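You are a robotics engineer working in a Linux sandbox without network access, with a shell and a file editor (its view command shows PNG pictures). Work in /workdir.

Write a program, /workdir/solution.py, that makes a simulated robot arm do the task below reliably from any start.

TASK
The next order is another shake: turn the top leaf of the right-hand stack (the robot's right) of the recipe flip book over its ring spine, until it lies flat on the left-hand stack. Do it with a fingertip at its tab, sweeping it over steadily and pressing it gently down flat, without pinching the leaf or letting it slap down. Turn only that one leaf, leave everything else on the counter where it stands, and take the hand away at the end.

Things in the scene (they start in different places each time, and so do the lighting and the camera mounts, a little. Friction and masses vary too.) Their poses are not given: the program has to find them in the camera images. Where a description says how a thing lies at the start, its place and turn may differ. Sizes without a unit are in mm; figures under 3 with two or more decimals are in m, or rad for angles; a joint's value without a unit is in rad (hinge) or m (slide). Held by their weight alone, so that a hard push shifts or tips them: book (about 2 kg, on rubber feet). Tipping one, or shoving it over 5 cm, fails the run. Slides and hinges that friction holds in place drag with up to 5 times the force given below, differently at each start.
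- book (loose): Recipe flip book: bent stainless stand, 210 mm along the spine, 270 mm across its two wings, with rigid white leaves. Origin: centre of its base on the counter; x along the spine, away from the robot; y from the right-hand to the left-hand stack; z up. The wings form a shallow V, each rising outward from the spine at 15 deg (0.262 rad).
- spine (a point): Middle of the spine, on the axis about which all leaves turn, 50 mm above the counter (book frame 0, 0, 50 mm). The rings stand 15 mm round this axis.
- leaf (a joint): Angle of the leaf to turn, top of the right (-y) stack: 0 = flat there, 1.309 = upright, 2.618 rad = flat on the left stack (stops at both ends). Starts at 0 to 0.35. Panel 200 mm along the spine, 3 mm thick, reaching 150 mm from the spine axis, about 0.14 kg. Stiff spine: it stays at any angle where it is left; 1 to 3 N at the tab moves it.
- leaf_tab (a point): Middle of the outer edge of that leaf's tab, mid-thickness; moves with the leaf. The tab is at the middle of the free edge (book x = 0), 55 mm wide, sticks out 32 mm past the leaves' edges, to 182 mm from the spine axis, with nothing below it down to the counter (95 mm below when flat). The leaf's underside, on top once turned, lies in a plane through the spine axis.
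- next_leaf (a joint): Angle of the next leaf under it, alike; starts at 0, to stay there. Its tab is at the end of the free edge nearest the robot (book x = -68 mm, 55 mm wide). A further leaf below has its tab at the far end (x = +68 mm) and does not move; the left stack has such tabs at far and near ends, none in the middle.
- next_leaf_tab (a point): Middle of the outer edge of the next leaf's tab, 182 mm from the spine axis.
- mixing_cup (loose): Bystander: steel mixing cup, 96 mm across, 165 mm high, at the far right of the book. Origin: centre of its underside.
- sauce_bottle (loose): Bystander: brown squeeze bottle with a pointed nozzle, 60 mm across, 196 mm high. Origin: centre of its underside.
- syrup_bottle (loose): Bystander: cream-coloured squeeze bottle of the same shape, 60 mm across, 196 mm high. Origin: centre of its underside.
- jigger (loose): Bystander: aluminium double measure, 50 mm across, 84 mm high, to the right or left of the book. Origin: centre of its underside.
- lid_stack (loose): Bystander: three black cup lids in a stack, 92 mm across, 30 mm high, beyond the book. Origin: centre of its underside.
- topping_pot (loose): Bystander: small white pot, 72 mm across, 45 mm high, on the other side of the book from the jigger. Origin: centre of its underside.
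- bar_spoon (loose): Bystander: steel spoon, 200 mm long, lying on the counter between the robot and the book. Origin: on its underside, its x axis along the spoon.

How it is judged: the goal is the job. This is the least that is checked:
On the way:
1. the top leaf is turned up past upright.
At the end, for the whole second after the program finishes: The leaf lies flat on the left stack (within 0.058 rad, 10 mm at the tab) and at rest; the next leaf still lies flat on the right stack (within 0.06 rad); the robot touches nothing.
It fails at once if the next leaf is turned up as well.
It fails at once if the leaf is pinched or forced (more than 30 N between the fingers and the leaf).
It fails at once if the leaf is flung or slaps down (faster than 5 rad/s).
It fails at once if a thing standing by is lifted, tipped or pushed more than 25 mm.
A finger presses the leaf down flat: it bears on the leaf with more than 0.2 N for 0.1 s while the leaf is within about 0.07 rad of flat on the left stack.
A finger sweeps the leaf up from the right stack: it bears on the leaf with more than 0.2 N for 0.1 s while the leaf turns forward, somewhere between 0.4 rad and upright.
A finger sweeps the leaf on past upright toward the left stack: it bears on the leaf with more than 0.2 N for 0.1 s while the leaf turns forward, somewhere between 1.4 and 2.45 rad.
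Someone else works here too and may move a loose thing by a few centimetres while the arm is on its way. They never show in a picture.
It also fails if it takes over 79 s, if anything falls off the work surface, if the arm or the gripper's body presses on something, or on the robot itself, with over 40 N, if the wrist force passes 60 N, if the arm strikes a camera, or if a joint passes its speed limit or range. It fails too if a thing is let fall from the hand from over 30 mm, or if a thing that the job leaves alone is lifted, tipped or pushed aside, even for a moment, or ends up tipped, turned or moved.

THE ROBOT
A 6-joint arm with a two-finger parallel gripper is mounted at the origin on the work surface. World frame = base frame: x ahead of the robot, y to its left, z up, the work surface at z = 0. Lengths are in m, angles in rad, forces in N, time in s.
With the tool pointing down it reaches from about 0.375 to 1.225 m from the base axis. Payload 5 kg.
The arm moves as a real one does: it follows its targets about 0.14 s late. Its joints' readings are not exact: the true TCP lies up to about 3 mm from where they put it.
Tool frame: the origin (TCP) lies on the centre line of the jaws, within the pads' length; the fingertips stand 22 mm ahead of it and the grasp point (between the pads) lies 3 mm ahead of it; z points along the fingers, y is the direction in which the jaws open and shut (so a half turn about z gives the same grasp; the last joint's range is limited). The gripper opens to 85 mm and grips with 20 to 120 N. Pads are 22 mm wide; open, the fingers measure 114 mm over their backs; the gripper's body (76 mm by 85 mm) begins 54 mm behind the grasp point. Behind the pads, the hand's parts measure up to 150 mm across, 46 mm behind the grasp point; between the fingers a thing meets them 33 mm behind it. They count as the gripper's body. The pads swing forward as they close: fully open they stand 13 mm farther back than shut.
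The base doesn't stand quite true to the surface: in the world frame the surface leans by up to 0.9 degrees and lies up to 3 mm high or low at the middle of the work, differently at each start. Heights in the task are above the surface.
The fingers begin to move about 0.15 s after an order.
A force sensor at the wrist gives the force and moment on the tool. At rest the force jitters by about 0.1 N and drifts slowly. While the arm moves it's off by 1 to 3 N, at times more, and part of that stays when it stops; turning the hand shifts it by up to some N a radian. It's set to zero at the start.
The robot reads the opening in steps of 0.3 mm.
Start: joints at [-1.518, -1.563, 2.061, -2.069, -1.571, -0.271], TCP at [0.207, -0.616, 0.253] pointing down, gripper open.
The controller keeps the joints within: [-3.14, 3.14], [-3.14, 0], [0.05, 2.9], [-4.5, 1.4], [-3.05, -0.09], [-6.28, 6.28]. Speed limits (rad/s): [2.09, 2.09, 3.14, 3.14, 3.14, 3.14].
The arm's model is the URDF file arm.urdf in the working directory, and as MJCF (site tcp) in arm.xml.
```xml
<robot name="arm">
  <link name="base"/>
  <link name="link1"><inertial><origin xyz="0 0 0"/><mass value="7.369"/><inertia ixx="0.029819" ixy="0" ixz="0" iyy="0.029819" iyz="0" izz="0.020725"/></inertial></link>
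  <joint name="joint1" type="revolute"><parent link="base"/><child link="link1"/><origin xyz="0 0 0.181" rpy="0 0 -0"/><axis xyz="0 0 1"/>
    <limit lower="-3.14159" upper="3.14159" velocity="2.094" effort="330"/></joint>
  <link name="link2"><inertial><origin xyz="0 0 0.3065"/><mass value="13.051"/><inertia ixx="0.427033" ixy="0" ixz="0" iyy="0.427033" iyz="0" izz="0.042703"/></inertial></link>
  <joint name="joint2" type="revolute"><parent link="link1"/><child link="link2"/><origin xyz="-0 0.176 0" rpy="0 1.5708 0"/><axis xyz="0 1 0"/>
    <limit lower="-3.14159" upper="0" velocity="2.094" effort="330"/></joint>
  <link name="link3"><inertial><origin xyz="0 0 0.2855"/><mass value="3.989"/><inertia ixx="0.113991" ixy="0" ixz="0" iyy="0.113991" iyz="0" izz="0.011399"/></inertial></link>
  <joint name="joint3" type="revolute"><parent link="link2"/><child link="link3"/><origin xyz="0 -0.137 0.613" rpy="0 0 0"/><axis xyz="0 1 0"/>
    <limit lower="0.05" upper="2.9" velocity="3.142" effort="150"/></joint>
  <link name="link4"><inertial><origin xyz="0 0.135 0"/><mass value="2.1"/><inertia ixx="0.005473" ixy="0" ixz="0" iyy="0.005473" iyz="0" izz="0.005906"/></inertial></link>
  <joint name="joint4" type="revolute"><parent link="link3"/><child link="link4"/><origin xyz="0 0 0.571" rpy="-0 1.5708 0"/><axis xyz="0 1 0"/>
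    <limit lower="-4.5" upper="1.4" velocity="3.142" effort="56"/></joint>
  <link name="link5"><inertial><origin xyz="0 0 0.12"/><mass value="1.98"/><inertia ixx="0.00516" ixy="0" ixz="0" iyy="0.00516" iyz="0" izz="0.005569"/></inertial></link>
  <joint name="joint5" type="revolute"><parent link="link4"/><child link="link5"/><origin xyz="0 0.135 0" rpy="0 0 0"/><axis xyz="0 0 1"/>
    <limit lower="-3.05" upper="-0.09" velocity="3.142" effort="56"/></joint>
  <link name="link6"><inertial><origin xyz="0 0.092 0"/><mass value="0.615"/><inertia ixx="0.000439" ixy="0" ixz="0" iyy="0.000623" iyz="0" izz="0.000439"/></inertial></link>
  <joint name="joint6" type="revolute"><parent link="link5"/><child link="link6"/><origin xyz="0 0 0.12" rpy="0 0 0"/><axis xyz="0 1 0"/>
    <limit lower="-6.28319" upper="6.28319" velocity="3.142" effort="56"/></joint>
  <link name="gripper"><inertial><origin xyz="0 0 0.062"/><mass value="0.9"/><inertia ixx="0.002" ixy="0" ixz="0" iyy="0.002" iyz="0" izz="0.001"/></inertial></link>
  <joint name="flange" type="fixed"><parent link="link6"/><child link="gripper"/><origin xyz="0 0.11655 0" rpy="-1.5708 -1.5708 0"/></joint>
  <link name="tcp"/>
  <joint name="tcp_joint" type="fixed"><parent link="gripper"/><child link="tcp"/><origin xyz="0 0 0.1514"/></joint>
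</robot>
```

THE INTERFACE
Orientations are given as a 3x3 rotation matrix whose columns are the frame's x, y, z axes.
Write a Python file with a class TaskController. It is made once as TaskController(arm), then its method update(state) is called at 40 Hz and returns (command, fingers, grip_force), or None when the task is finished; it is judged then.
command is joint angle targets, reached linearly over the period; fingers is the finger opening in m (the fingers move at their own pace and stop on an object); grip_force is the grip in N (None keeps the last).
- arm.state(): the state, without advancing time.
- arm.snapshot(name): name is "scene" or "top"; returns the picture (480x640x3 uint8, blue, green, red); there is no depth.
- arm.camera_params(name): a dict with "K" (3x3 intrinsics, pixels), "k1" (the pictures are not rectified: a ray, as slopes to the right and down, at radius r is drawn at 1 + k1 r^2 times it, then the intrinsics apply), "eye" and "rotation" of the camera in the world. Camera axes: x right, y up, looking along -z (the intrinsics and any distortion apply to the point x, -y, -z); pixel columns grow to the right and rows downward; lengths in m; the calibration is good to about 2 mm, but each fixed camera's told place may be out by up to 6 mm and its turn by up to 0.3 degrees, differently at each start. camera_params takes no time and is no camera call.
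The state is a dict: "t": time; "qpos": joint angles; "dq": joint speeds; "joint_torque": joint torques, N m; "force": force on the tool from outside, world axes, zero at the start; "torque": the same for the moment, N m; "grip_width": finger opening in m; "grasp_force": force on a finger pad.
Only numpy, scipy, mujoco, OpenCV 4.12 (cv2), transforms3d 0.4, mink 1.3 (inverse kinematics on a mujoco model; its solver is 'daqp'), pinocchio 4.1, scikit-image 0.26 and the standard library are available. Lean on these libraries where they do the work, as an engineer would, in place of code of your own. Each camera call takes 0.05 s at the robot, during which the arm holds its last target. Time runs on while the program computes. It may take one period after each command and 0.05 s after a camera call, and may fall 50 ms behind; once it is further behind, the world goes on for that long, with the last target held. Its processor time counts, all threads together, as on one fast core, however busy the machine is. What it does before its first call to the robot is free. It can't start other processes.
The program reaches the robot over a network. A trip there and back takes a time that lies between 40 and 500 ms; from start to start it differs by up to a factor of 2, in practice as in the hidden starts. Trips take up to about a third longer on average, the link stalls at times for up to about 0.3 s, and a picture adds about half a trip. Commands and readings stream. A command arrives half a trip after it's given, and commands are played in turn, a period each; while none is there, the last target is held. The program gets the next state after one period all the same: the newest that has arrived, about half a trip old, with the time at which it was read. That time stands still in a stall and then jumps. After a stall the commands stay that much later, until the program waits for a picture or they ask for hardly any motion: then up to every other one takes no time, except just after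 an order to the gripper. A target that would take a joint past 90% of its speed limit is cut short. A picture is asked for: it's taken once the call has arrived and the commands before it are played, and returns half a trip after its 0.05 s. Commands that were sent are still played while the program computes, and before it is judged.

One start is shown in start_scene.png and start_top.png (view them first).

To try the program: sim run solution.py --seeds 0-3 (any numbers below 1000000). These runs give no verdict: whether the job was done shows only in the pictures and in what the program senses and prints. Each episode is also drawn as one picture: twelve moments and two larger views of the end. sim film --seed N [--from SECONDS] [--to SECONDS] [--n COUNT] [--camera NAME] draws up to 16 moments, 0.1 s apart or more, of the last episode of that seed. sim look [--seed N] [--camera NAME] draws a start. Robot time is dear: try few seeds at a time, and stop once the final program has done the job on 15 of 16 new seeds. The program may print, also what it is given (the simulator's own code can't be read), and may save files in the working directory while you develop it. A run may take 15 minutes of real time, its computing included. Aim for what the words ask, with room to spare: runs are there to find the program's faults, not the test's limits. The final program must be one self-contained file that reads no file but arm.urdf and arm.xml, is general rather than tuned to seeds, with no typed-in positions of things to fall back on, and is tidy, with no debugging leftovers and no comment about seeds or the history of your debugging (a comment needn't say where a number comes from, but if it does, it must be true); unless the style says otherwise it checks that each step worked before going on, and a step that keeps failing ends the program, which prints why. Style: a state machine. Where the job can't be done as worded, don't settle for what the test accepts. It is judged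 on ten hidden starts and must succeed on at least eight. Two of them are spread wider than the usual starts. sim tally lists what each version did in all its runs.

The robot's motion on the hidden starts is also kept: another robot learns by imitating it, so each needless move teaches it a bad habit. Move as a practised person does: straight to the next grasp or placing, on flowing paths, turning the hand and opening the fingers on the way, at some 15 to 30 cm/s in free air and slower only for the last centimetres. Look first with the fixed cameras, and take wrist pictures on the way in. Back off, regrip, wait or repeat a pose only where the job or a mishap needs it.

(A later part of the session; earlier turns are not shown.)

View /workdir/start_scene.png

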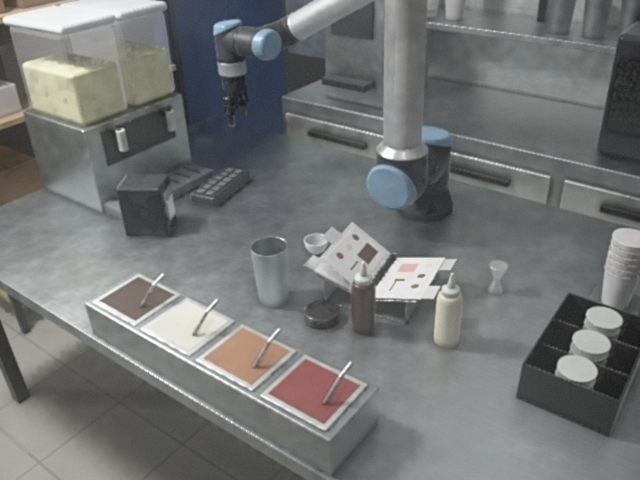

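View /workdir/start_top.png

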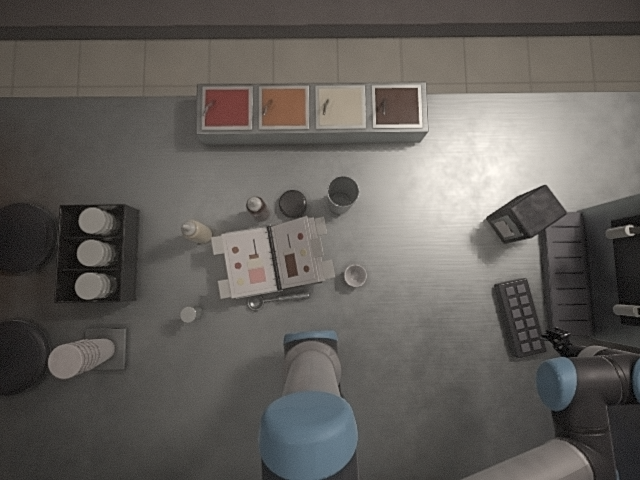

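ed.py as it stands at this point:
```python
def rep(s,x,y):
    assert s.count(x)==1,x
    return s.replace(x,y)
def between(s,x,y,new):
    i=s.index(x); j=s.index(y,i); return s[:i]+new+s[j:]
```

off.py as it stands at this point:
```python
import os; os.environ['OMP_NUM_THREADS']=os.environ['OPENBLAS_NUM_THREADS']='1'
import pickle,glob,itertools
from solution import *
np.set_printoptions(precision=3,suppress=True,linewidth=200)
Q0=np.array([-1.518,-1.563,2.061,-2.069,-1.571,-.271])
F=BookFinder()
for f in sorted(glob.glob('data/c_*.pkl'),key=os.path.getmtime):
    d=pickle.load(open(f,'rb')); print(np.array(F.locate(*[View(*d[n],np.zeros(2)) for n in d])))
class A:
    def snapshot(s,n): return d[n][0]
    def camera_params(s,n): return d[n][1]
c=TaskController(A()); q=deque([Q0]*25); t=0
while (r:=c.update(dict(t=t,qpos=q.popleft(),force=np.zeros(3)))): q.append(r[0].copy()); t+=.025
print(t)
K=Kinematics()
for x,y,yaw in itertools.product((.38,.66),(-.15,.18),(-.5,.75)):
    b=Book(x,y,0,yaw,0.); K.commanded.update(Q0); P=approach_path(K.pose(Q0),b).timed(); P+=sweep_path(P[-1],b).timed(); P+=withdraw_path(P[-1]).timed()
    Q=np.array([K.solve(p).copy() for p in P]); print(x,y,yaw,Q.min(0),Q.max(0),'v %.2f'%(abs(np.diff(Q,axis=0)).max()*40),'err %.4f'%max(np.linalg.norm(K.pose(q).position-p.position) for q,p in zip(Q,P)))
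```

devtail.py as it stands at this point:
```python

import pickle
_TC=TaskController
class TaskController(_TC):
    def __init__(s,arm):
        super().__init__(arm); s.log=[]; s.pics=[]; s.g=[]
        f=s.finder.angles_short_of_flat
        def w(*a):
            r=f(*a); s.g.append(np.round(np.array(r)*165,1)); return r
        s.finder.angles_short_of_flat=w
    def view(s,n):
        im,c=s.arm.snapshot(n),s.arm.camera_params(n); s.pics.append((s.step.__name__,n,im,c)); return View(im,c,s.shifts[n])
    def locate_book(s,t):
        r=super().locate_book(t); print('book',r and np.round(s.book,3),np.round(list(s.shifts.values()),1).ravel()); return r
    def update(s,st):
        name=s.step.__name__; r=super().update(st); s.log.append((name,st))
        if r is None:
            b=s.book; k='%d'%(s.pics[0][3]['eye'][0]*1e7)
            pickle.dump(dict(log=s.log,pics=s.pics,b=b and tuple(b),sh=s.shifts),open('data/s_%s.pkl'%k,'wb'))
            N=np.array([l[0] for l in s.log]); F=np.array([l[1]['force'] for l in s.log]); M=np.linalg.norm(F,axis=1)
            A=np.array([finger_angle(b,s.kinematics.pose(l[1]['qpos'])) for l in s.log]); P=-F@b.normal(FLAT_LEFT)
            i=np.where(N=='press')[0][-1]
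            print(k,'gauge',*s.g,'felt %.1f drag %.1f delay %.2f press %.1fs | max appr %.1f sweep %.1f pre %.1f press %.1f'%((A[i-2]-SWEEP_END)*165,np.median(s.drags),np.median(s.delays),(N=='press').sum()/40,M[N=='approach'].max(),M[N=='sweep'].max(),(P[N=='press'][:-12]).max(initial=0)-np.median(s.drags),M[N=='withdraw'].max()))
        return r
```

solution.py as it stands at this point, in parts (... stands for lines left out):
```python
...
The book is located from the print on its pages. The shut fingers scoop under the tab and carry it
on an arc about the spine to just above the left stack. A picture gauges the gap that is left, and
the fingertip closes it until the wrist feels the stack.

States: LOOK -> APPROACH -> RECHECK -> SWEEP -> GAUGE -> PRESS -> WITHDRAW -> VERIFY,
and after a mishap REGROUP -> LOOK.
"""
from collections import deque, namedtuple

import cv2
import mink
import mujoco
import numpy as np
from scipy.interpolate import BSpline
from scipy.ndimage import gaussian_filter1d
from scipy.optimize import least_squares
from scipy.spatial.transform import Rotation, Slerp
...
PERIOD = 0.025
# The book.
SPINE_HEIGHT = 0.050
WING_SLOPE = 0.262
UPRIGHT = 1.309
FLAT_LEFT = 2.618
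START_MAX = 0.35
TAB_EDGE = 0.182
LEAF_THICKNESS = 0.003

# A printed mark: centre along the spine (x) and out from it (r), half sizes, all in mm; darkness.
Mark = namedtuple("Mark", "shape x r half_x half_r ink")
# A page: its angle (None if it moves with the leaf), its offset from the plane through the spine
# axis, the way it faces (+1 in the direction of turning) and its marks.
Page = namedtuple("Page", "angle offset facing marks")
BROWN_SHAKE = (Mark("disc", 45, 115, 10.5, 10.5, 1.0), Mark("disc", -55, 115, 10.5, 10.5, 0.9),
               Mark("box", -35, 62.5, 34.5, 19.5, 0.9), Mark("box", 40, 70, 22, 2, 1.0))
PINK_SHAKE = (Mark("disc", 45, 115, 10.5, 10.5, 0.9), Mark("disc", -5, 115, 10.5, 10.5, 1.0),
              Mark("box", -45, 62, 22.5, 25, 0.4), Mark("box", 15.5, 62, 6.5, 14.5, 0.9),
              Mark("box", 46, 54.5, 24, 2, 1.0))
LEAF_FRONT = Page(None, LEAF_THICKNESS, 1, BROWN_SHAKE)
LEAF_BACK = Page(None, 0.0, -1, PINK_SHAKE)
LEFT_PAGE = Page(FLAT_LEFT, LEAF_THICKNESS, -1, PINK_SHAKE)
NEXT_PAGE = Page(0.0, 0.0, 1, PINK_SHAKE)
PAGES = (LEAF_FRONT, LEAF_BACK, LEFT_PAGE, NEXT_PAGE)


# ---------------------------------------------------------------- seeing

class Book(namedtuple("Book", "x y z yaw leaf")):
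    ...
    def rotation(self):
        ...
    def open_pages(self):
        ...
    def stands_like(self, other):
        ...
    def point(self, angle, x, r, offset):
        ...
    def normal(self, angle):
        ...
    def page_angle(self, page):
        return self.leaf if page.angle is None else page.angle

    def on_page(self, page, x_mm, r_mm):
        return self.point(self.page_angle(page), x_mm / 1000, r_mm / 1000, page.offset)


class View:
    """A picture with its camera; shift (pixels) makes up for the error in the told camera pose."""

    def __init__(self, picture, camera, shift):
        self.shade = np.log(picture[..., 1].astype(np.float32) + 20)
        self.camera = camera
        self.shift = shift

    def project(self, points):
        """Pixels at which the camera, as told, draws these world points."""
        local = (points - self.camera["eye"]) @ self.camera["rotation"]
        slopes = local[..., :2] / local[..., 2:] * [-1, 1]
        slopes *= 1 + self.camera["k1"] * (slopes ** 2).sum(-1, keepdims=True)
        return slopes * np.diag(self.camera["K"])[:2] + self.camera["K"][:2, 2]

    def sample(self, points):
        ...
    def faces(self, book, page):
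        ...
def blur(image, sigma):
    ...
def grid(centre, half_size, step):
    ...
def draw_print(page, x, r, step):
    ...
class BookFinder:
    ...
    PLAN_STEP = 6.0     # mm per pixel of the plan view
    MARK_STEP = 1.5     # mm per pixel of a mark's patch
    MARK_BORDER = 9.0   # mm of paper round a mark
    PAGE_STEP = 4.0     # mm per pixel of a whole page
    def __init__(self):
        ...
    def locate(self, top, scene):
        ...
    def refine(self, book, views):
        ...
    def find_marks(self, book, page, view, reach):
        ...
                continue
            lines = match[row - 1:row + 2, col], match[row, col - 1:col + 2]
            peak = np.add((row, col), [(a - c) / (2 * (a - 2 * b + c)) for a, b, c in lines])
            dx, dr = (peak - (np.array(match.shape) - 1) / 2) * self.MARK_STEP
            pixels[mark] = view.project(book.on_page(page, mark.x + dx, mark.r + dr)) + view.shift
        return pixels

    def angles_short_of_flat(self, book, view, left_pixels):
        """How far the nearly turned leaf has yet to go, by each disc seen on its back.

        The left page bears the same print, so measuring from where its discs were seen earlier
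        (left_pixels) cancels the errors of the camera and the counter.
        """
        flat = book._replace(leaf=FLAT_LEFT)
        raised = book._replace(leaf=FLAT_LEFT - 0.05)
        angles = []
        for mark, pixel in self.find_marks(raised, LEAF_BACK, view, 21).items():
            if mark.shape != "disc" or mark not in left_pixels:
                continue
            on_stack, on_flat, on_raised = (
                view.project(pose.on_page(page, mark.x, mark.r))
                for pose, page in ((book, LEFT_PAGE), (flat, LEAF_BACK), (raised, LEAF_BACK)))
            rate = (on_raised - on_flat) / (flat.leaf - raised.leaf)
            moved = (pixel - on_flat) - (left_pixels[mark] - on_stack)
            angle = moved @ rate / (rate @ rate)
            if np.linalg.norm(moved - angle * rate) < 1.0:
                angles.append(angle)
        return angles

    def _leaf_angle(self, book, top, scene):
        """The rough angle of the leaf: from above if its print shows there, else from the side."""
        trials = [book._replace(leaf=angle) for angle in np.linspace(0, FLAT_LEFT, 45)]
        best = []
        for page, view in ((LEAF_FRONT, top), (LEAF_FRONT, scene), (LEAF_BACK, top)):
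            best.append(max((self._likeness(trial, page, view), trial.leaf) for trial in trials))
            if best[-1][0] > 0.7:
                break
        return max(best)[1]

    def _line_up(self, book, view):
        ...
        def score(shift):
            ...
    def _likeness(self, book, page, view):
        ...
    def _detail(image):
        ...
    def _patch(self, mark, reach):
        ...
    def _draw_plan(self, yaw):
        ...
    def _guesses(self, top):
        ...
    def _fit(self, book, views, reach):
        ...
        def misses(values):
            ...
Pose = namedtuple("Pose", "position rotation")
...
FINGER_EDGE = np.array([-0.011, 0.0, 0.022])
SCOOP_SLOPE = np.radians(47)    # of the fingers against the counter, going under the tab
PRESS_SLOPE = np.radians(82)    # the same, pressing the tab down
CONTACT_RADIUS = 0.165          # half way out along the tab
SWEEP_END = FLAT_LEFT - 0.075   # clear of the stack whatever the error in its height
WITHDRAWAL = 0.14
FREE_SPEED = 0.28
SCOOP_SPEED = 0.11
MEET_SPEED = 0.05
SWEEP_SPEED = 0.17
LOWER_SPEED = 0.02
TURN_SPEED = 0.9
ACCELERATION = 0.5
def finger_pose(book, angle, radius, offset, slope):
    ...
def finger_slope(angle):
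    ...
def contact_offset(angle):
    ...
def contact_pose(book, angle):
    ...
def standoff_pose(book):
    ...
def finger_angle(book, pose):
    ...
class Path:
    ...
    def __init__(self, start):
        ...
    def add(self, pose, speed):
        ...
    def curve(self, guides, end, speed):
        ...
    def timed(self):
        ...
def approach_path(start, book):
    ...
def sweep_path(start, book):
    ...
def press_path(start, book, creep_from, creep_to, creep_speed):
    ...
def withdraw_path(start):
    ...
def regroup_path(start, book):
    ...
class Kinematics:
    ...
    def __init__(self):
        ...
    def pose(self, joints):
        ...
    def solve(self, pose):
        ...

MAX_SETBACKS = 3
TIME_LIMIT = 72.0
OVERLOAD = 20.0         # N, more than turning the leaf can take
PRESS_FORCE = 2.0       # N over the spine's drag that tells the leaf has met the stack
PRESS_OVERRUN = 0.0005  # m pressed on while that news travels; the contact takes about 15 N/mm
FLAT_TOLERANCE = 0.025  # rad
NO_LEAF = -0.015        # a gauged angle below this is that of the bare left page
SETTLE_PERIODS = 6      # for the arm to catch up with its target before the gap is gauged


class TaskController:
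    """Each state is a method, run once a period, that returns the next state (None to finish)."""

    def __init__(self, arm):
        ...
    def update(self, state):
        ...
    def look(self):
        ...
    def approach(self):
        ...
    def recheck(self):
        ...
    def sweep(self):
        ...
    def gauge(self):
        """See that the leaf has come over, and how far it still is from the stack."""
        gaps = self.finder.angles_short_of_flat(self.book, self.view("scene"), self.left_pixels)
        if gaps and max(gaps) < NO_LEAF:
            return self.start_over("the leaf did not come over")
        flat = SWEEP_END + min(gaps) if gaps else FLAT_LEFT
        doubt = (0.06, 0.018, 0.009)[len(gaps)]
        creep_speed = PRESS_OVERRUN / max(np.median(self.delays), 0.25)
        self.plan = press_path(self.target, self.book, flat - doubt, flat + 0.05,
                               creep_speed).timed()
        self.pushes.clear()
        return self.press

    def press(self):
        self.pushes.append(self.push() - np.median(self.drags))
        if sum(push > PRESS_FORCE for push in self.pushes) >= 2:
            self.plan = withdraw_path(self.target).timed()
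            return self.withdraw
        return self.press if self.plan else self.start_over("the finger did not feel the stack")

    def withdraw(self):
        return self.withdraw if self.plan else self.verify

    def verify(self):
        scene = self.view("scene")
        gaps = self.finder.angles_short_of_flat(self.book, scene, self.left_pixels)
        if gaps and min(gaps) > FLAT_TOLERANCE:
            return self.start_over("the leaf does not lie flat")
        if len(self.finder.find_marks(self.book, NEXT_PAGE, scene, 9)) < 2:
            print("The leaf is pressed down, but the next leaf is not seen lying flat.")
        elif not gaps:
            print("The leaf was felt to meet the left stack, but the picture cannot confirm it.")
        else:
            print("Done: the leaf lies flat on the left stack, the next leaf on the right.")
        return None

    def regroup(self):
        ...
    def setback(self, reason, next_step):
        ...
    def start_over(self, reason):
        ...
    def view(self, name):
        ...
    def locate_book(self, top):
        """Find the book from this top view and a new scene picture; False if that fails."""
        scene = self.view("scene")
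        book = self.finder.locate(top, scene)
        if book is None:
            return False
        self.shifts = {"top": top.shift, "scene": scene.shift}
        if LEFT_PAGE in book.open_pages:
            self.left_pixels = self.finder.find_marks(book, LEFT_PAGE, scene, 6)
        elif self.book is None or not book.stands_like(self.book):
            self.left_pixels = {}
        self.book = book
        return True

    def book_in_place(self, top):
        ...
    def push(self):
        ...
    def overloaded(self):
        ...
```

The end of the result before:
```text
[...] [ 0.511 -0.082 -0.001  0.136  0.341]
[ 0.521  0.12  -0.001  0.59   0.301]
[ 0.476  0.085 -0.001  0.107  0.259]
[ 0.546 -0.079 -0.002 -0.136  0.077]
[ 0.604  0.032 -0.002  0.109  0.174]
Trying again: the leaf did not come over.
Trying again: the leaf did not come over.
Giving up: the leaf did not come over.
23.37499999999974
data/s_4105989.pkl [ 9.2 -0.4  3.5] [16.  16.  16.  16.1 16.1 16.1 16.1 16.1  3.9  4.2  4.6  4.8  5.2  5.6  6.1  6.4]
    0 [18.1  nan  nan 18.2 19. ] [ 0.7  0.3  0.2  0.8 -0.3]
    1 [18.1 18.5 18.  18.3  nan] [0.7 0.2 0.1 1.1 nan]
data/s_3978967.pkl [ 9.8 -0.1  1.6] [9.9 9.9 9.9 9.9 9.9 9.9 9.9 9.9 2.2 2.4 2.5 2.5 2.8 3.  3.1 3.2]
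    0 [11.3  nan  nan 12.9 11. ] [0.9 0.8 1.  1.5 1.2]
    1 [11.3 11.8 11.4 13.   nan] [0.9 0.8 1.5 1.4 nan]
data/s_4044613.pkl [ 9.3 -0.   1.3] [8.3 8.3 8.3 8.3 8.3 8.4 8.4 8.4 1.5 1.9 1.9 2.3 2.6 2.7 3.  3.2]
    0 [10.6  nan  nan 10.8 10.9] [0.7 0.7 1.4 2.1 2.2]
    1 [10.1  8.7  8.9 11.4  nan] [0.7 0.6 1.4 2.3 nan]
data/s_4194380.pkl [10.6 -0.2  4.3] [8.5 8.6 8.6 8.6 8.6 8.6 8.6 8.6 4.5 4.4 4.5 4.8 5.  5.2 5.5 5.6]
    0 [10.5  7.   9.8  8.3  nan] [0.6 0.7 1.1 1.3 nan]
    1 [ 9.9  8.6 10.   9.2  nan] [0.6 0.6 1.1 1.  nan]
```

```bash
cd /workdir; python - <<'E'
from ed import *
s=open('solution.py').read()
s=rep(s,'from collections import deque, namedtuple\n','from collections import deque, namedtuple\nfrom copy import copy\n')
s=rep(s,'''        self.shade = np.log(picture[..., 1].astype(np.float32) + 20)
''','''        self.shade, self.red = (np.log(picture[..., i].astype(np.float32) + 20) for i in (1, 2))
''')
s=rep(s,'''    def project(self''','''    def by_colour(self):
        """The same view with reddish things dark, in which shadows hardly show."""
        view = copy(self)
        view.shade = self.shade - self.red
        return view

    def project(self''')
s=rep(s,'LEAF_THICKNESS = 0.003\n','LEAF_THICKNESS = 0.003\nLEAF_PITCH = 0.0035     # from one leaf\'s face to the next in a stack\n')
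s=rep(s,'Page(FLAT_LEFT, LEAF_THICKNESS','Page(FLAT_LEFT, LEAF_PITCH')
s=between(s,'    def angles_short_of_flat','    def _leaf_angle','''    def survey(self, book, page, view, reach):
        """The page's marks, found both by brightness and by colour: {(way, mark): pixel}."""
        return {(way, mark): pixel for way, variant in enumerate((view, view.by_colour()))
                for mark, pixel in self.find_marks(book, page, variant, reach).items()}

    def gap(self, book, view, left_survey):
        """The angle that the nearly turned leaf has yet to go, or None if it cannot be seen.

        The left page bears the same print as the leaf's back, so measuring from where its marks
        were seen earlier cancels the errors of the camera and the counter.
        """
        flat = book._replace(leaf=FLAT_LEFT)
        raised = book._replace(leaf=FLAT_LEFT - 0.05)
        angles, weights = [], []
        for (way, mark), pixel in self.survey(raised, LEAF_BACK, view, 24).items():
            if (way, mark) not in left_survey:
                continue
            on_stack, on_flat, on_raised = (
                view.project(pose.on_page(page, mark.x, mark.r))
                for pose, page in ((book, LEFT_PAGE), (flat, LEAF_BACK), (raised, LEAF_BACK)))
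            rate = (on_raised - on_flat) / (flat.leaf - raised.leaf)
            moved = (pixel - on_flat) - (left_survey[way, mark] - on_stack)
            angle = moved @ rate / (rate @ rate)
            if np.linalg.norm(moved - angle * rate) < 1.0:
                angles.append(angle)
                weights.append(rate @ rate)
        agree = np.abs(angles - np.median(angles)) < 0.012 if angles else []
        if sum(agree) < 2:
            return None
        return Gap(np.average(angles, weights=agree * weights), 0.012 if sum(agree) > 3 else 0.025)

''')
s=rep(s,'''class View:''','''# An angle short of flat, and by how much it may be overestimated.
Gap = namedtuple("Gap", "angle doubt")


class View:''')
s=between(s,'        gaps = self.finder.angles_short_of_flat(self.book, self.view','    def withdraw(self','''        gap = self.finder.gap(self.book, self.view("scene"), self.left_survey)
        if gap is None:
            print("The gap cannot be seen; feeling for the stack all the way.")
            gap = Gap(FLAT_LEFT - SWEEP_END, doubt=0.06)
        if gap.angle < NO_LEAF:
            return self.start_over("the leaf did not come over")
        flat = SWEEP_END + gap.angle
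        creep_speed = PRESS_OVERRUN / max(np.median(self.delays), 0.25)
        self.plan = press_path(self.target, self.book, flat - gap.doubt, flat + gap.doubt + 0.02,
                               creep_speed).timed()
        self.pushes = []
        return self.press

    def press(self):
        self.pushes.append(self.push())
        drag = max(np.median(self.drags), np.median(self.pushes))
        if min(self.pushes[-3:]) > drag + PRESS_FORCE:
            self.plan = withdraw_path(self.target).timed()
            return self.withdraw
        return self.press if self.plan else self.start_over("the finger did not feel the stack")

''')
s=rep(s,'drag = max(np.median(self.drags), np.median(self.pushes))','''# The drag reads a little differently at a creep than it did in the sweep.
        drag = np.median(self.drags)
        drag = np.clip(np.median(self.pushes), drag, drag + PRESS_FORCE)''')
s=rep(s,'''        gaps = self.finder.angles_short_of_flat(self.book, scene, self.left_pixels)
        if gaps and min(gaps) > FLAT_TOLERANCE:''','''        gap = self.finder.gap(self.book, scene, self.left_survey)
        if gap is not None and not NO_LEAF < gap.angle < FLAT_TOLERANCE:''')
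s=rep(s,'elif not gaps:','elif gap is None:')
s=rep(s,'self.finder.find_marks(book, LEFT_PAGE, scene, 6)','self.finder.survey(book, LEFT_PAGE, scene, 6)')
s=s.replace('left_pixels','left_survey')
open('solution.py','w').write(s)
t=open('devtail.py').read().replace('angles_short_of_flat','gap').replace('s.g.append(np','s.g.append(r and np')
open('devtail.py','w').write(t)
E
python off.py | sed -n 13,17p && cat solution.py devtail.py > dev.py && sim run dev.py --seeds 4-11 | grep -v -e drawn -e printed
```

```text
Trying again: the leaf did not come over.
Trying again: the leaf did not come over.
Giving up: the leaf did not come over.
23.449999999999736
0.38 -0.15 -0.5 [-1.568 -2.025  2.061 -2.307 -1.571 -0.271] [-0.547 -1.508  2.549 -1.554 -1.163  1.523] v 0.68 err 0.0000
seed 4: ran (16.7 s, 0.14 s of it while the program computed)
  peaks (forces smoothed over 0.04 s; joint_speed as a share of its limit): {'wrist_N': 14.1, 'joint_speed': 0.23}
    book [ 0.558  0.04   0.    -0.243  0.234] [-1.1 -1.6 -0.1 -2.1]
    Done: the leaf lies flat on the left stack, the next leaf on the right.
    4317174 gauge [11.2  2. ] [-2.3  2. ] felt 12.2 drag 5.4 delay 0.50 press 4.3s | max appr 4.3 sweep 10.2 pre 0.9 press 14.5
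seed 5: ran (15.42 s, 0.14 s of it while the program computed)
  peaks (forces smoothed over 0.04 s; joint_speed as a share of its limit): {'wrist_N': 9.59, 'joint_speed': 0.19}
    book [ 0.603  0.027 -0.001  0.062 -0.003] [-1.3 -0.3 -1.2 -1.4]
    Done: the leaf lies flat on the left stack, the next leaf on the right.
    4076872 gauge [11.5  2. ] [-0.1  2. ] felt 10.8 drag 2.2 delay 0.50 press 2.5s | max appr 4.2 sweep 7.4 pre 0.6 press 9.9
seed 6: ran (24.07 s, 0.14 s of it while the program computed)
  peaks (forces smoothed over 0.04 s; joint_speed as a share of its limit): {'wrist_N': 16.22, 'joint_speed': 0.19}
    book [ 0.51  -0.083 -0.001  0.136  0.34 ] [-1.6  0.1 -0.5 -0.3]
    The gap cannot be seen; feeling for the stack all the way.
    The leaf was felt to meet the left stack, but the picture cannot confirm it.
    4128546 gauge None None felt 11.7 drag 6.1 delay 0.58 press 11.8s | max appr 3.3 sweep 10.7 pre 0.6 press 16.7
seed 7: ran (18.05 s, 0.15 s of it while the program computed)
  peaks (forces smoothed over 0.04 s; joint_speed as a share of its limit): {'wrist_N': 12.33, 'joint_speed': 0.22}
    book [ 0.506 -0.059 -0.001 -0.145  0.093] [-0.1 -2.2  1.4 -0.4]
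    Done: the leaf lies flat on the left stack, the next leaf on the right.
    3792534 gauge [9.7 2. ] [-1.9  2. ] felt 10.3 drag 4.2 delay 0.65 press 5.0s | max appr 3.4 sweep 9.3 pre 0.7 press 12.5
seed 8: ran (18.27 s, 0.15 s of it while the program computed)
  peaks (forces smoothed over 0.04 s; joint_speed as a share of its limit): {'wrist_N': 15.34, 'joint_speed': 0.22}
    book [ 0.52   0.12  -0.001  0.59   0.299] [-0.   1.1 -0.5  0.6]
    Done: the leaf lies flat on the left stack, the next leaf on the right.
    4103395 gauge [13.1  2. ] [-0.7  2. ] felt 12.9 drag 5.4 delay 0.68 press 4.1s | max appr 3.9 sweep 9.1 pre -0.0 press 15.3
seed 9: ran (16.11 s, 0.16 s of it while the program computed)
  peaks (forces smoothed over 0.04 s; joint_speed as a share of its limit): {'wrist_N': 8.51, 'joint_speed': 0.23}
    book [ 0.475  0.084 -0.001  0.107  0.257] [ 0.  -1.2  0.6 -0.2]
    Done: the leaf lies flat on the left stack, the next leaf on the right.
    4313394 gauge [11.5  2. ] [0. 2.] felt 11.7 drag 0.3 delay 0.53 press 3.5s | max appr 3.2 sweep 4.4 pre 0.9 press 9.0
seed 10: ran (18.74 s, 0.18 s of it while the program computed)
  peaks (forces smoothed over 0.04 s; joint_speed as a share of its limit): {'wrist_N': 10.56, 'joint_speed': 0.19}
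    book [ 0.603  0.031 -0.002  0.109  0.171] [ 0.1 -0.1  0.4  0.6]
    Done: the leaf lies flat on the left stack, the next leaf on the right.
    4131484 gauge [7.4 2. ] [0. 2.] felt 7.4 drag 1.4 delay 0.78 press 4.5s | max appr 3.7 sweep 6.7 pre 1.5 press 10.7
seed 11: ran (23.49 s, 0.17 s of it while the program computed)
  peaks (forces smoothed over 0.04 s; joint_speed as a share of its limit): {'wrist_N': 11.21, 'joint_speed': 0.2}
    book [ 0.545 -0.079 -0.002 -0.136  0.071] [-2.5  0.1 -1.8  0.7]
    Done: the leaf lies flat on the left stack, the next leaf on the right.
    4071544 gauge [13.7  4.1] [-1.4  2. ] felt 15.0 drag 3.2 delay 0.74 press 9.7s | max appr 3.8 sweep 8.2 pre 0.6 press 11.3
8 run
```

```bash
cd /workdir; cat > g3.py <<'E'
import os,pickle,glob,sys
from solution import *
np.set_printoptions(precision=1,suppress=True,linewidth=220)
F=BookFinder(); K=Kinematics(); rows=[]
for f in sorted(glob.glob('data/s_*.pkl'),key=os.path.getmtime):
    d=pickle.load(open(f,'rb')); P=[p for p in d['pics'] if p[1]=='scene'][-3:]
    V=[View(im,c,np.zeros(2)) for st,n,im,c in d['pics'][:2]]; b=F.locate(*V); sh=V[1].shift
    vs=[View(p[2],p[3],sh) for p in P]; o=[]
    for v,l in zip(vs,(b.leaf,SWEEP_END,FLAT_LEFT)):
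        g=b._replace(leaf=l); r=F.refine(g,[v]); o.append(r and (np.array(r)-g)*[1e3,1e3,1e3,1e3,165])
    print(f,*o,len(F.survey(b,NEXT_PAGE,vs[1],12)))
    if any(k in f for k in sys.argv[1:]):
        u,w=vs[0].project(b.point(0,0,0,0)).astype(int)
        rows.append(np.hstack([cv2.convertScaleAbs(cv2.resize(p[2][w-65:w+45,u-95:u+95],None,fx=3,fy=3,interpolation=cv2.INTER_CUBIC),alpha=1.5) for p in P]))
        L=np.array([np.r_[(a:=finger_angle(b,K.pose(l[1]['qpos']))),-l[1]['force']@b.rotation,-l[1]['force']@b.normal(a),-l[1]['force']@b.normal(a-1.571)] for l in d['log'] if l[0]=='sweep'])
        print(gaussian_filter1d(L,3,axis=0)[50::6].T)
cv2.imwrite('t.png',np.vstack(rows))
E
python g3.py 4128546 4317174 4071544
```

View /workdir/t.png

```text
data/s_4105989.pkl [ 0.   0.  -0.   0.7  0.1] [ 0.5  0.5  0.   1.3 -6. ] [ 0.5  0.5  0.   1.1 -0.7] 9
data/s_3978967.pkl [-0.5 -0.2 -0.  -2.1 -1.6] [ 2.6  2.5  0.  -0.5 -3.2] [ 2.1  1.5 -0.   5.1 -3.7] 8
data/s_4044613.pkl [-0.  -0.1 -0.   1.9 -0.1] [ 2.   0.5 -0.  10.5  0.2] [ 2.1  1.2  0.   8.  -3.3] 9
data/s_4194380.pkl [-0.2 -0.1 -0.  -0.7 -0.6] [ 2.1  0.7 -0.  -0.   2. ] [ 1.4  0.7 -0.   1.6 -1.7] 9
data/s_4076872.pkl [ 0.1 -0.  -0.   3.6  0.2] [ 2.5  1.1 -0.   8.3 -3.2] [ 2.6  1.8 -0.   9.8 -3.6] 9
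data/s_3792534.pkl [-0.5 -0.2 -0.  -4.  -1.8] [ 3.4  3.7 -0.   0.8 -3.6] [ 3.3  3.6 -0.   1.9 -4.3] 8
data/s_4317174.pkl [-0.4 -0.2 -0.  -0.5 -1.5] [ 0.3  0.6 -0.   7.   1.1] [-0.1  0.8  0.  11.   2.1] 8
[[ 0.1  0.1  0.2  0.3  0.4  0.5  0.6  0.8  0.9  1.1  1.2  1.4  1.5  1.6  1.8  2.   2.1  2.3  2.4  2.5  2.5  2.5]
 [-0.3 -0.4 -0.1 -0.2  0.9  1.2  0.3  0.   0.5 -0.4  0.2  0.3  0.3  1.   0.7  0.4  1.5  1.4  1.4  2.5  2.3  1.9]
 [-0.2 -0.4  0.5  4.4  8.   9.3  8.9  8.4  7.6  6.5  6.8  5.9  4.4  3.2  1.6  0.4 -1.5 -1.2 -2.6 -1.8 -1.3 -1.3]
 [ 0.8  0.3  1.   3.7  2.3  0.7 -0.2 -1.7 -2.7 -4.9 -5.6 -6.8 -7.6 -8.2 -9.1 -9.  -8.6 -7.7 -7.1 -6.1 -5.9 -6.1]
 [ 0.7  0.1  1.1  5.5  6.6  6.8  6.7  6.3  6.   5.2  6.2  6.3  5.8  5.7  5.8  5.8  5.2  5.6  5.1  4.9  5.   5.3]
 [ 0.5  0.5 -0.  -1.9 -5.2 -6.5 -5.9 -5.8 -5.5 -6.3 -6.2 -6.5 -6.6 -6.8 -7.2 -6.9 -7.  -5.5 -5.6 -4.1 -3.4 -3.4]]
data/s_4128546.pkl [-1.2 -0.3 -0.  -9.8 -3.9] [ 0.9  5.7  0.   1.8 -2. ] [ 0.4  5.9  0.   3.1 -1.6] 6
[[ 0.3  0.3  0.3  0.4  0.4  0.5  0.7  0.8  1.   1.1  1.3  1.4  1.6  1.7  1.9  2.   2.2  2.3  2.4  2.5  2.5]
 [-0.5 -0.5  0.   0.3  0.   0.7  0.3 -0.   0.2 -0.4 -0.5  0.1 -0.   0.1  0.3  0.6  0.3  0.4  0.1 -0.1  0.4]
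 [ 0.4  0.2 -0.5  1.3  6.3  8.5  8.   7.9  8.7  7.5  7.   5.3  4.6  3.6  2.6  1.1 -0.6 -1.3 -1.4 -1.6 -2. ]
 [ 0.5 -0.3 -0.6  0.8  1.8  0.  -1.5 -2.3 -3.1 -4.8 -6.5 -7.4 -7.2 -8.  -8.3 -8.6 -8.9 -7.8 -6.6 -6.5 -6.7]
 [ 0.6 -0.1 -0.8  1.5  5.6  6.1  5.6  5.9  7.3  6.6  6.8  6.3  6.4  6.5  6.7  6.6  6.4  5.9  5.4  5.4  5.5]
 [-0.1 -0.4  0.1 -0.5 -3.6 -5.9 -5.9 -5.7 -5.7 -6.2 -6.8 -6.7 -5.7 -6.  -5.6 -5.7 -6.2 -5.3 -4.1 -3.9 -4.3]]
data/s_4313394.pkl [-0.3 -0.1 -0.  -0.7 -1. ] [ 1.  -0.  -0.  -3.5 -0.4] [ 0.5  0.8 -0.   1.1 -1.7] 8
data/s_4103395.pkl [-0.   0.   0.  -0.2 -0.1] [ 1.4  0.7  0.  -2.6 -2.1] [ 1.5  0.7  0.  -1.6 -0.4] 9
data/s_4131484.pkl [-0.2 -0.1 -0.  -1.4 -0.8] [ 1.8  1.5 -0.   6.5  2.1] [ 1.3  1.   0.   3.7 -2.3] 8
data/s_4071544.pkl [-0.1 -0.1 -0.  -1.4 -0.6] [ 0.4  0.5  0.   0.6 -3.4] [-0.8 -0.9  0.   7.4  2.7] 7
[[ 0.  -0.  -0.  -0.   0.   0.1  0.2  0.3  0.5  0.6  0.8  0.9  1.1  1.2  1.4  1.5  1.6  1.8  1.9  2.2  2.3  2.4  2.5]
 [ 0.1  0.2  0.   0.4  0.3  0.1  1.   1.8  1.2  1.   1.4  0.9  0.4  1.3  0.7 -0.   0.4  0.2  0.3  0.2  0.2 -0.5 -1. ]
 [ 0.8  0.8  0.6  0.1  0.5  2.3  5.6  6.5  5.9  5.3  5.   4.6  4.6  3.6  3.8  3.7  3.7  2.6  1.8  0.9  0.3 -0.3 -1.3]
 [ 0.4  0.2  1.1  1.3  1.7  3.4  1.7  0.5  0.3  1.  -0.  -1.5 -2.8 -2.6 -2.9 -3.5 -4.2 -3.8 -4.4 -5.1 -4.2 -3.6 -3.3]
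 [ 0.6  0.4  1.3  1.3  1.8  4.   4.2  4.1  4.2  4.7  4.4  3.8  3.9  3.4  3.9  4.4  4.8  4.   4.1  4.4  3.7  3.1  2.5]
 [-0.6 -0.7 -0.4  0.2  0.1 -0.9 -4.3 -5.2 -4.1 -2.6 -2.5 -3.1 -3.7 -2.9 -2.7 -2.6 -2.7 -2.4 -2.5 -2.7 -2.1 -1.9 -2.5]]
```

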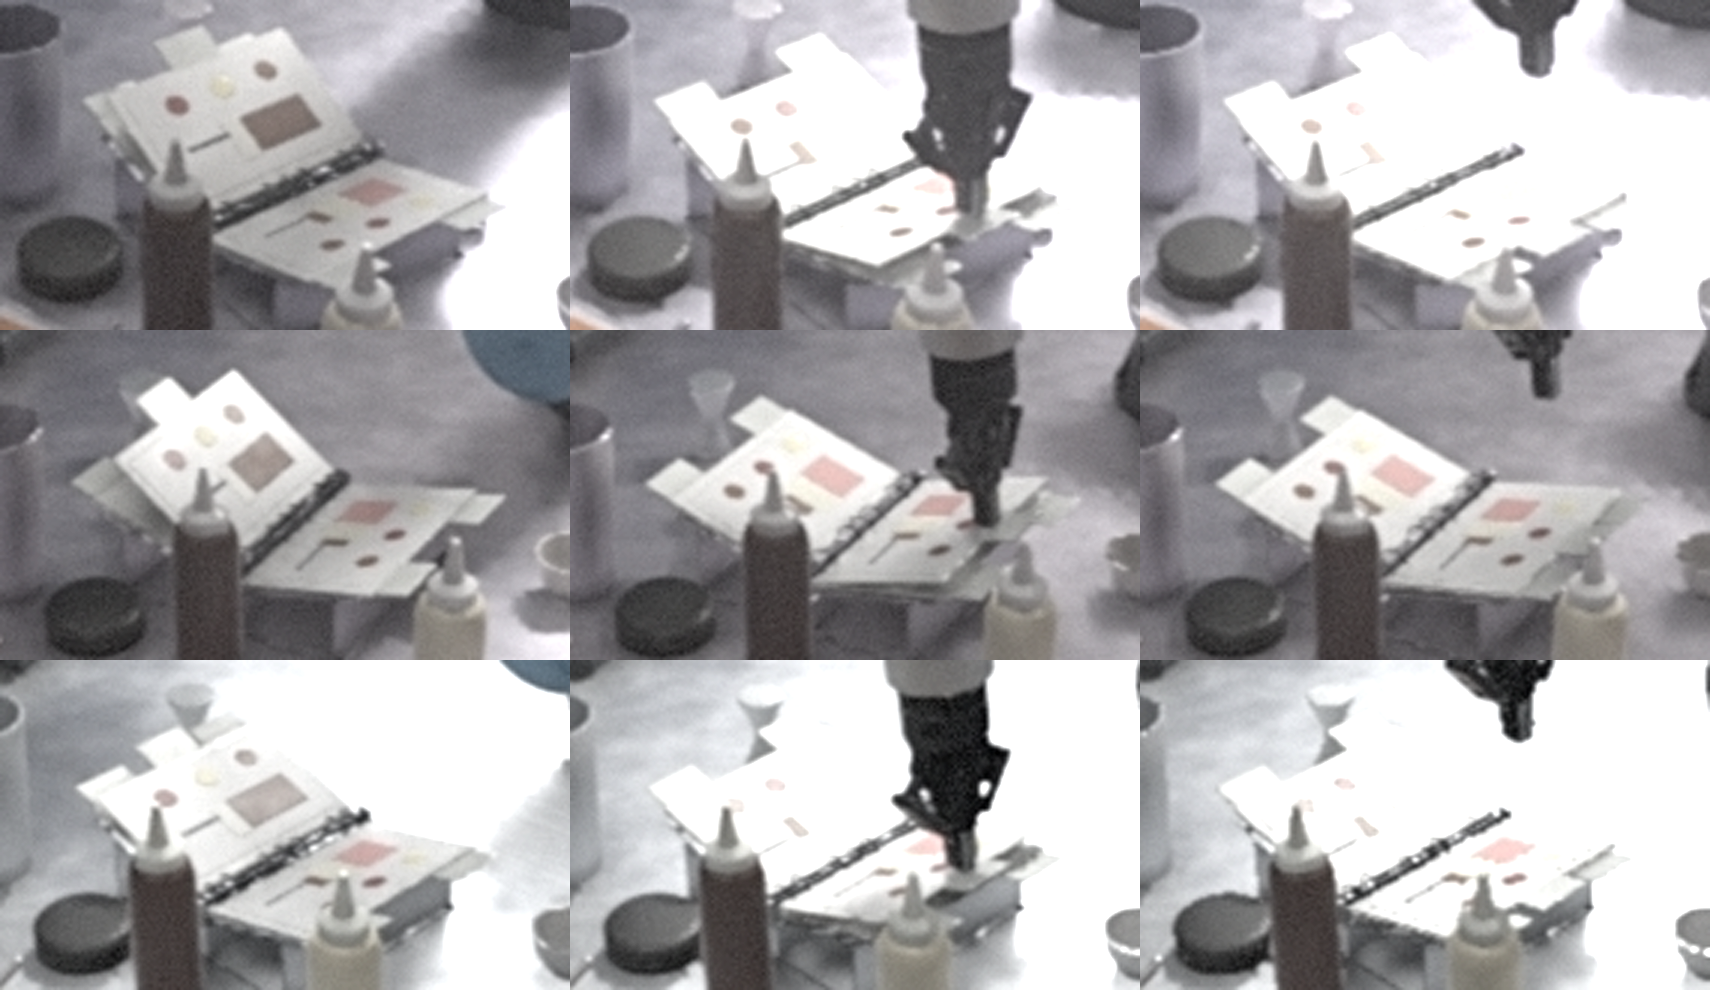

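```bash
cd /workdir; python - <<'E'
from ed import *
s=open('solution.py').read()
s=between(s,'        were seen earlier cancels','    def _leaf_angle','''        were seen earlier cancels the errors of the camera and the counter. A stiff spine lets the
        sweep slide the book a little, so each mark's move is split into an angle and a slide.
        """
        flat = book._replace(leaf=FLAT_LEFT)
        raised = book._replace(leaf=FLAT_LEFT - 0.05)
        estimates, weights = [], []
        for (way, mark), pixel in self.survey(raised, LEAF_BACK, view, 24).items():
            if (way, mark) not in left_survey:
                continue
            place = flat.on_page(LEAF_BACK, mark.x, mark.r)
            on_flat, on_slid, on_raised, on_stack = view.project(np.array([
                place, place + 0.005 * book.rotation[:, 1],
                raised.on_page(LEAF_BACK, mark.x, mark.r), book.on_page(LEFT_PAGE, mark.x, mark.r)]))
            rates = np.column_stack([(on_raised - on_flat) / 0.05, (on_slid - on_flat) / 0.005])
            moved = (pixel - on_flat) - (left_survey[way, mark] - on_stack)
            estimates.append(np.linalg.solve(rates, moved))
            weights.append(mark.r ** 2)
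        if not estimates:
            return None
        agree = (np.abs(estimates - np.median(estimates, axis=0)) < [0.012, 0.002]).all(axis=1)
        if agree.sum() < 2:
            return None
        angle, _ = np.average(estimates, axis=0, weights=agree * weights)
        return Gap(angle, 0.011 if agree.sum() > 2 else 0.022)

''')
s=rep(s,'NO_LEAF = -0.015 ','NO_LEAF = -0.02  ')
open('solution.py','w').write(s)
E
cat > g4.py <<'E'
import os,pickle,glob,sys
from solution import *
np.set_printoptions(precision=1,suppress=True,linewidth=220)
F=BookFinder(); K=Kinematics()
for f in sorted(glob.glob('data/s_*.pkl'),key=os.path.getmtime):
    d=pickle.load(open(f,'rb')); P=[p for p in d['pics'] if p[1]=='scene'][-3:]
    V=[View(p[2],p[3],np.zeros(2)) for p in ([p for p in d['pics'] if p[1]=='top'][-1],P[0])]; b=F.locate(*V); sh=V[1].shift
    vs=[View(p[2],p[3],sh) for p in P]; l=F.survey(b,LEFT_PAGE,vs[0],6)
    felt=(finger_angle(Book(*d['b']),K.pose([x for x in d['log'] if x[0]=='press'][-4][1]['qpos']))-SWEEP_END)*165
    G=[F.gap(b,v,l) for v in vs]
    print(f,*[g and np.array(g)*165 for g in G],'felt %.1f'%felt,G[1] and 'over %.1f'%(G[1][0]*165-felt))
E
python g4.py
```

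```text
data/s_4105989.pkl [-9.4  1.8] [17.6  1.8] [-0.3  1.8] felt 16.1 over 1.6
data/s_3978967.pkl [-9.4  1.8] [10.9  1.8] [-0.1  1.8] felt 9.9 over 1.0
data/s_4044613.pkl [-9.5  1.8] [9.1 1.8] [0.1 1.8] felt 8.3 over 0.8
data/s_4194380.pkl None [8.5 1.8] [-0.1  1.8] felt 8.6 over -0.1
data/s_4076872.pkl [-9.4  1.8] [12.2  1.8] [-0.1  1.8] felt 10.7 over 1.5
data/s_3792534.pkl [-9.5  1.8] [11.1  1.8] [-0.7  1.8] felt 10.2 over 0.9
data/s_4317174.pkl [-9.6  1.8] [13.1  1.8] [-0.1  1.8] felt 12.2 over 0.9
data/s_4128546.pkl [-9.4  1.8] [13.2  1.8] [-0.1  1.8] felt 11.7 over 1.5
data/s_4313394.pkl [-9.5  1.8] [11.5  1.8] [0.2 1.8] felt 11.6 over -0.1
data/s_4103395.pkl [-5.1  1.8] [12.8  1.8] [-0.9  1.8] felt 12.9 over -0.1
data/s_4131484.pkl [-9.5  1.8] [7.5 1.8] [0.2 1.8] felt 7.4 over 0.1
data/s_4071544.pkl [-9.4  1.8] [15.5  1.8] [-0.5  1.8] felt 15.0 over 0.5
```

```bash
cd /workdir; python - <<'E'
from ed import *
s=open('solution.py').read()
s=rep(s,'''        agree = (np.abs(estimates - np.median(estimates, axis=0)) <''','''        middle = np.quantile(estimates, 0.5, axis=0, method="lower")
        agree = (np.abs(estimates - middle) <''')
s=rep(s,'0.011 if agree.sum() > 2 else 0.022','0.014 if agree.sum() > 2 else 0.025')
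open('solution.py','w').write(s)
E
cat > inj.py <<'E'

_sp=sweep_path; _n=[0]
def sweep_path(start,book):
    p=_sp(start,book); _n[0]+=1
    if _n[0]==1:
        at=1.2 if book.yaw>0.1 else 1.9
        for i,a in enumerate(np.linspace(book.leaf,SWEEP_END,160)):
            if a>at-.25: p.poses[i-160]=finger_pose(book,min(a,at+.25+(a-at)*.05),np.interp(a,[at-.25,at+.2],[.165,.205]),0,finger_slope(a))
        for w in np.linspace(0,1,40)[1:]: p.add(p.poses[-1],.05)
    return p
_T2=TaskController
class TaskController(_T2):
    def locate_book(s,t):
        first=s.book is None; r=super().locate_book(t)
        if first: s.book=s.book._replace(x=s.book.x-.025,y=s.book.y+.02)
        return r
    def sweep(s):
        if _n[0]==1: s.drags.append(2.)
        return super().sweep()
E
cat solution.py devtail.py inj.py > fault.py; sim run fault.py --seeds 4-4;  sim run fault.py --seeds 9-9
```

```text
seed 4: ran (32.26 s, 0.56 s of it while the program computed)
  peaks (forces smoothed over 0.04 s; joint_speed as a share of its limit): {'wrist_N': 15.31, 'joint_speed': 0.41}
  printed:
    book [ 0.558  0.04   0.    -0.243  0.234] [-1.1 -1.6 -0.1 -2.1]
    The book has been moved.
    book [ 0.561  0.043  0.001 -0.243  0.222] [-0.2 -0.6 -0.2 -2.8]
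    Trying again: the leaf did not come over.
    book [ 5.610e-01  4.100e-02  1.000e-03 -2.480e-01  2.016e+00] [-1.1 -0.8 -0.3 -2.5]
    The gap cannot be seen; feeling for the stack all the way.
    The leaf was felt to meet the left stack, but the picture cannot confirm it.
    4317174 gauge [-5.9  2.3] None None felt 12.3 drag 5.4 delay 0.50 press 10.5s | max appr 4.3 sweep 10.6 pre 0.4 press 15.6
seed 4 drawn, picture: /workdir/pics/film_34_4.png
1 run
seed 9: ran (25.96 s, 0.55 s of it while the program computed)
  peaks (forces smoothed over 0.04 s; joint_speed as a share of its limit): {'wrist_N': 9.72, 'joint_speed': 0.35}
  printed:
    book [ 0.475  0.084 -0.001  0.107  0.257] [ 0.  -1.2  0.6 -0.2]
    The book has been moved.
    book [ 0.475  0.084 -0.001  0.107  0.259] [ 0.1 -1.3  0.4 -0.1]
    Trying again: the leaf did not come over.
    book [0.478 0.085 0.    0.115 1.185] [ 0.4 -0.6  0.8 -0.2]
    Done: the leaf lies flat on the left stack, the next leaf on the right.
    4313394 gauge [-9.3  2.3] [12.7  2.3] [0.  2.3] felt 12.9 drag 0.1 delay 0.53 press 3.8s | max appr 4.0 sweep 4.7 pre 1.0 press 10.0
seed 9 drawn, picture: /workdir/pics/film_35_9.png
1 run
```

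View /workdir/pics/film_34_4.png

```bash
cd /workdir; cat solution.py devtail.py > dev.py && sim run dev.py --seeds 12-19 | grep -v -e drawn -e printed
```

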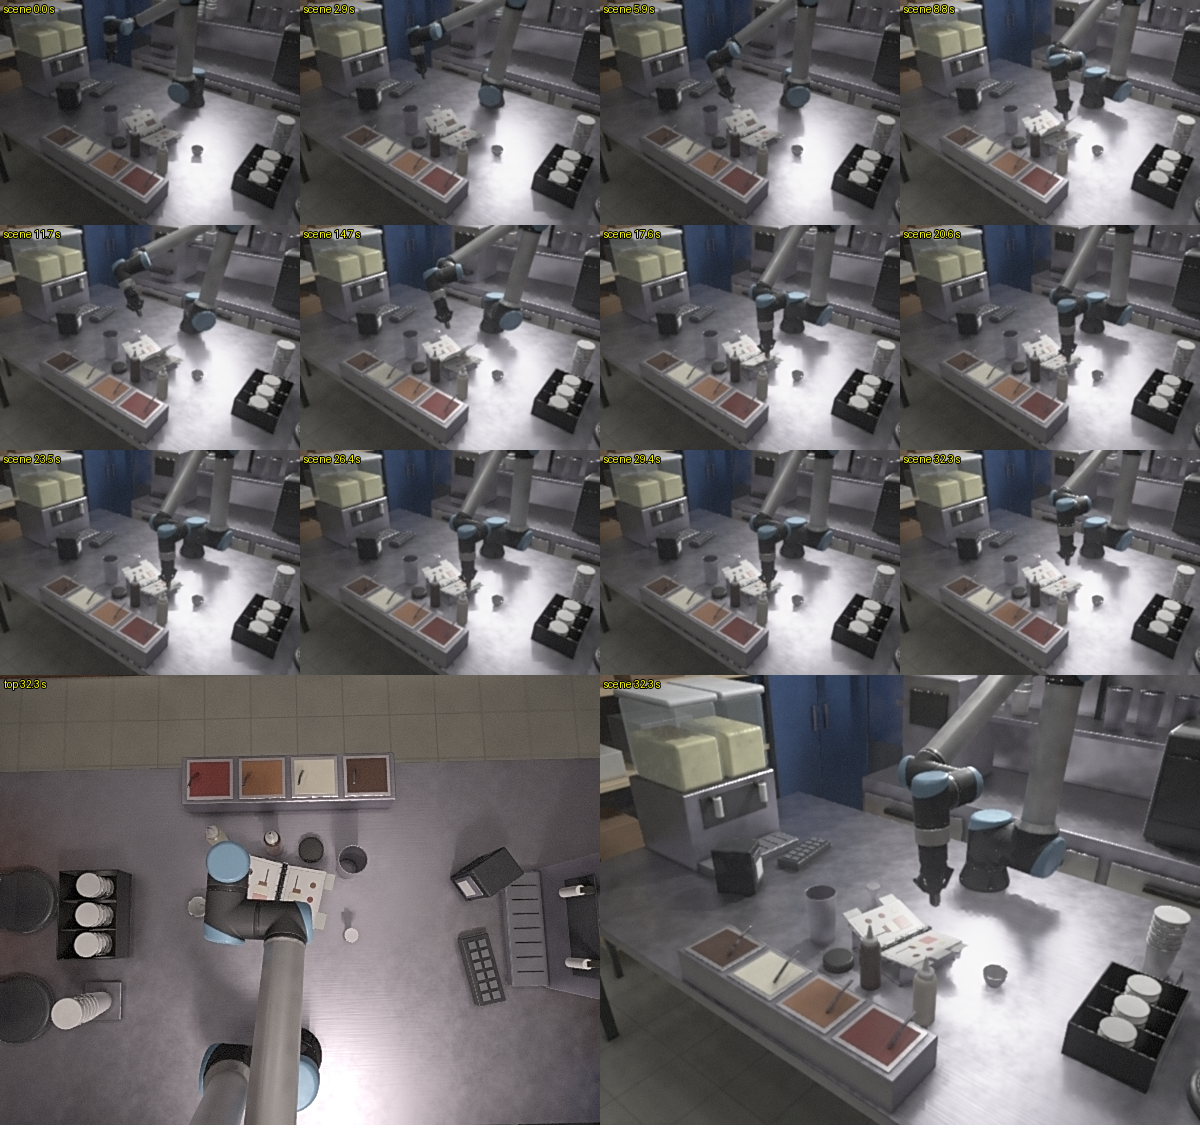

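```text
seed 12: ran (18.15 s, 0.19 s of it while the program computed)
  peaks (forces smoothed over 0.04 s; joint_speed as a share of its limit): {'wrist_N': 10.11, 'joint_speed': 0.23}
    book [ 0.45   0.132 -0.001  0.264  0.144] [-1.   0.5 -1.   1.3]
    Done: the leaf lies flat on the left stack, the next leaf on the right.
    3990694 gauge [13.5  2.3] [0.2 2.3] felt 12.9 drag 1.3 delay 0.70 press 4.0s | max appr 3.7 sweep 6.1 pre 1.6 press 10.5
seed 13: ran (16.06 s, 0.19 s of it while the program computed)
  peaks (forces smoothed over 0.04 s; joint_speed as a share of its limit): {'wrist_N': 11.93, 'joint_speed': 0.19}
    book [0.585 0.112 0.    0.121 0.026] [-1.4 -2.3  0.7 -0.8]
    Done: the leaf lies flat on the left stack, the next leaf on the right.
    4390140 gauge [12.5  2.3] [-0.4  2.3] felt 11.3 drag 3.4 delay 0.62 press 2.7s | max appr 3.9 sweep 8.3 pre 1.2 press 12.1
seed 14: ran (14.17 s, 0.2 s of it while the program computed)
  peaks (forces smoothed over 0.04 s; joint_speed as a share of its limit): {'wrist_N': 10.08, 'joint_speed': 0.19}
    book [ 0.616 -0.086 -0.001 -0.113  0.229] [-0.4 -0.2  0.4  1.3]
    Done: the leaf lies flat on the left stack, the next leaf on the right.
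    4237410 gauge [12.1  2.3] [-0.   2.3] felt 9.7 drag 1.6 delay 0.60 press 1.4s | max appr 3.3 sweep 6.4 pre 0.9 press 10.1
seed 15: ran (27.37 s, 0.22 s of it while the program computed)
  peaks (forces smoothed over 0.04 s; joint_speed as a share of its limit): {'wrist_N': 8.53, 'joint_speed': 0.23}
    book [ 0.511 -0.061 -0.003 -0.311  0.179] [ 0.6 -1.   1.5  1.8]
    The gap cannot be seen; feeling for the stack all the way.
    Done: the leaf lies flat on the left stack, the next leaf on the right.
    4296478 gauge None [0.4 2.3] felt 10.0 drag 1.5 delay 0.85 press 13.8s | max appr 4.1 sweep 5.7 pre 0.9 press 9.0
seed 16: ran (15.13 s, 0.15 s of it while the program computed)
  peaks (forces smoothed over 0.04 s; joint_speed as a share of its limit): {'wrist_N': 14.32, 'joint_speed': 0.24}
    book [ 0.565 -0.028 -0.001 -0.514  0.223] [2.  1.3 0.2 2.5]
    Done: the leaf lies flat on the left stack, the next leaf on the right.
    3933092 gauge [11.3  2.3] [0.9 2.3] felt 9.2 drag 3.3 delay 0.75 press 1.8s | max appr 3.8 sweep 11.4 pre 2.1 press 14.6
seed 17: ran (18.53 s, 0.14 s of it while the program computed)
  peaks (forces smoothed over 0.04 s; joint_speed as a share of its limit): {'wrist_N': 8.83, 'joint_speed': 0.19}
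    book [ 0.559 -0.111 -0.002 -0.077  0.06 ] [-1.8  0.8 -1.5  0.6]
    Done: the leaf lies flat on the left stack, the next leaf on the right.
    4033780 gauge [9.3 2.3] [0.4 2.3] felt 9.1 drag 0.5 delay 0.80 press 4.8s | max appr 4.0 sweep 5.3 pre 1.9 press 9.0
seed 18: ran (16.31 s, 0.19 s of it while the program computed)
  peaks (forces smoothed over 0.04 s; joint_speed as a share of its limit): {'wrist_N': 13.97, 'joint_speed': 0.22}
    book [ 0.492 -0.032 -0.003 -0.058  0.35 ] [-0.7 -1.4  0.3  2.3]
    Done: the leaf lies flat on the left stack, the next leaf on the right.
    4180786 gauge [9.5 2.3] [-1.5  2.3] felt 8.8 drag 5.4 delay 0.58 press 3.7s | max appr 3.1 sweep 11.0 pre 1.0 press 14.1
seed 19: ran (17.18 s, 0.16 s of it while the program computed)
  peaks (forces smoothed over 0.04 s; joint_speed as a share of its limit): {'wrist_N': 13.34, 'joint_speed': 0.22}
    book [0.521 0.147 0.    0.128 0.099] [-1.5 -2.1  0.2 -1.4]
    Done: the leaf lies flat on the left stack, the next leaf on the right.
    4139856 gauge [10.1  2.3] [0.1 2.3] felt 9.6 drag 3.1 delay 0.58 press 3.6s | max appr 4.0 sweep 8.7 pre 1.2 press 13.2
8 run
```

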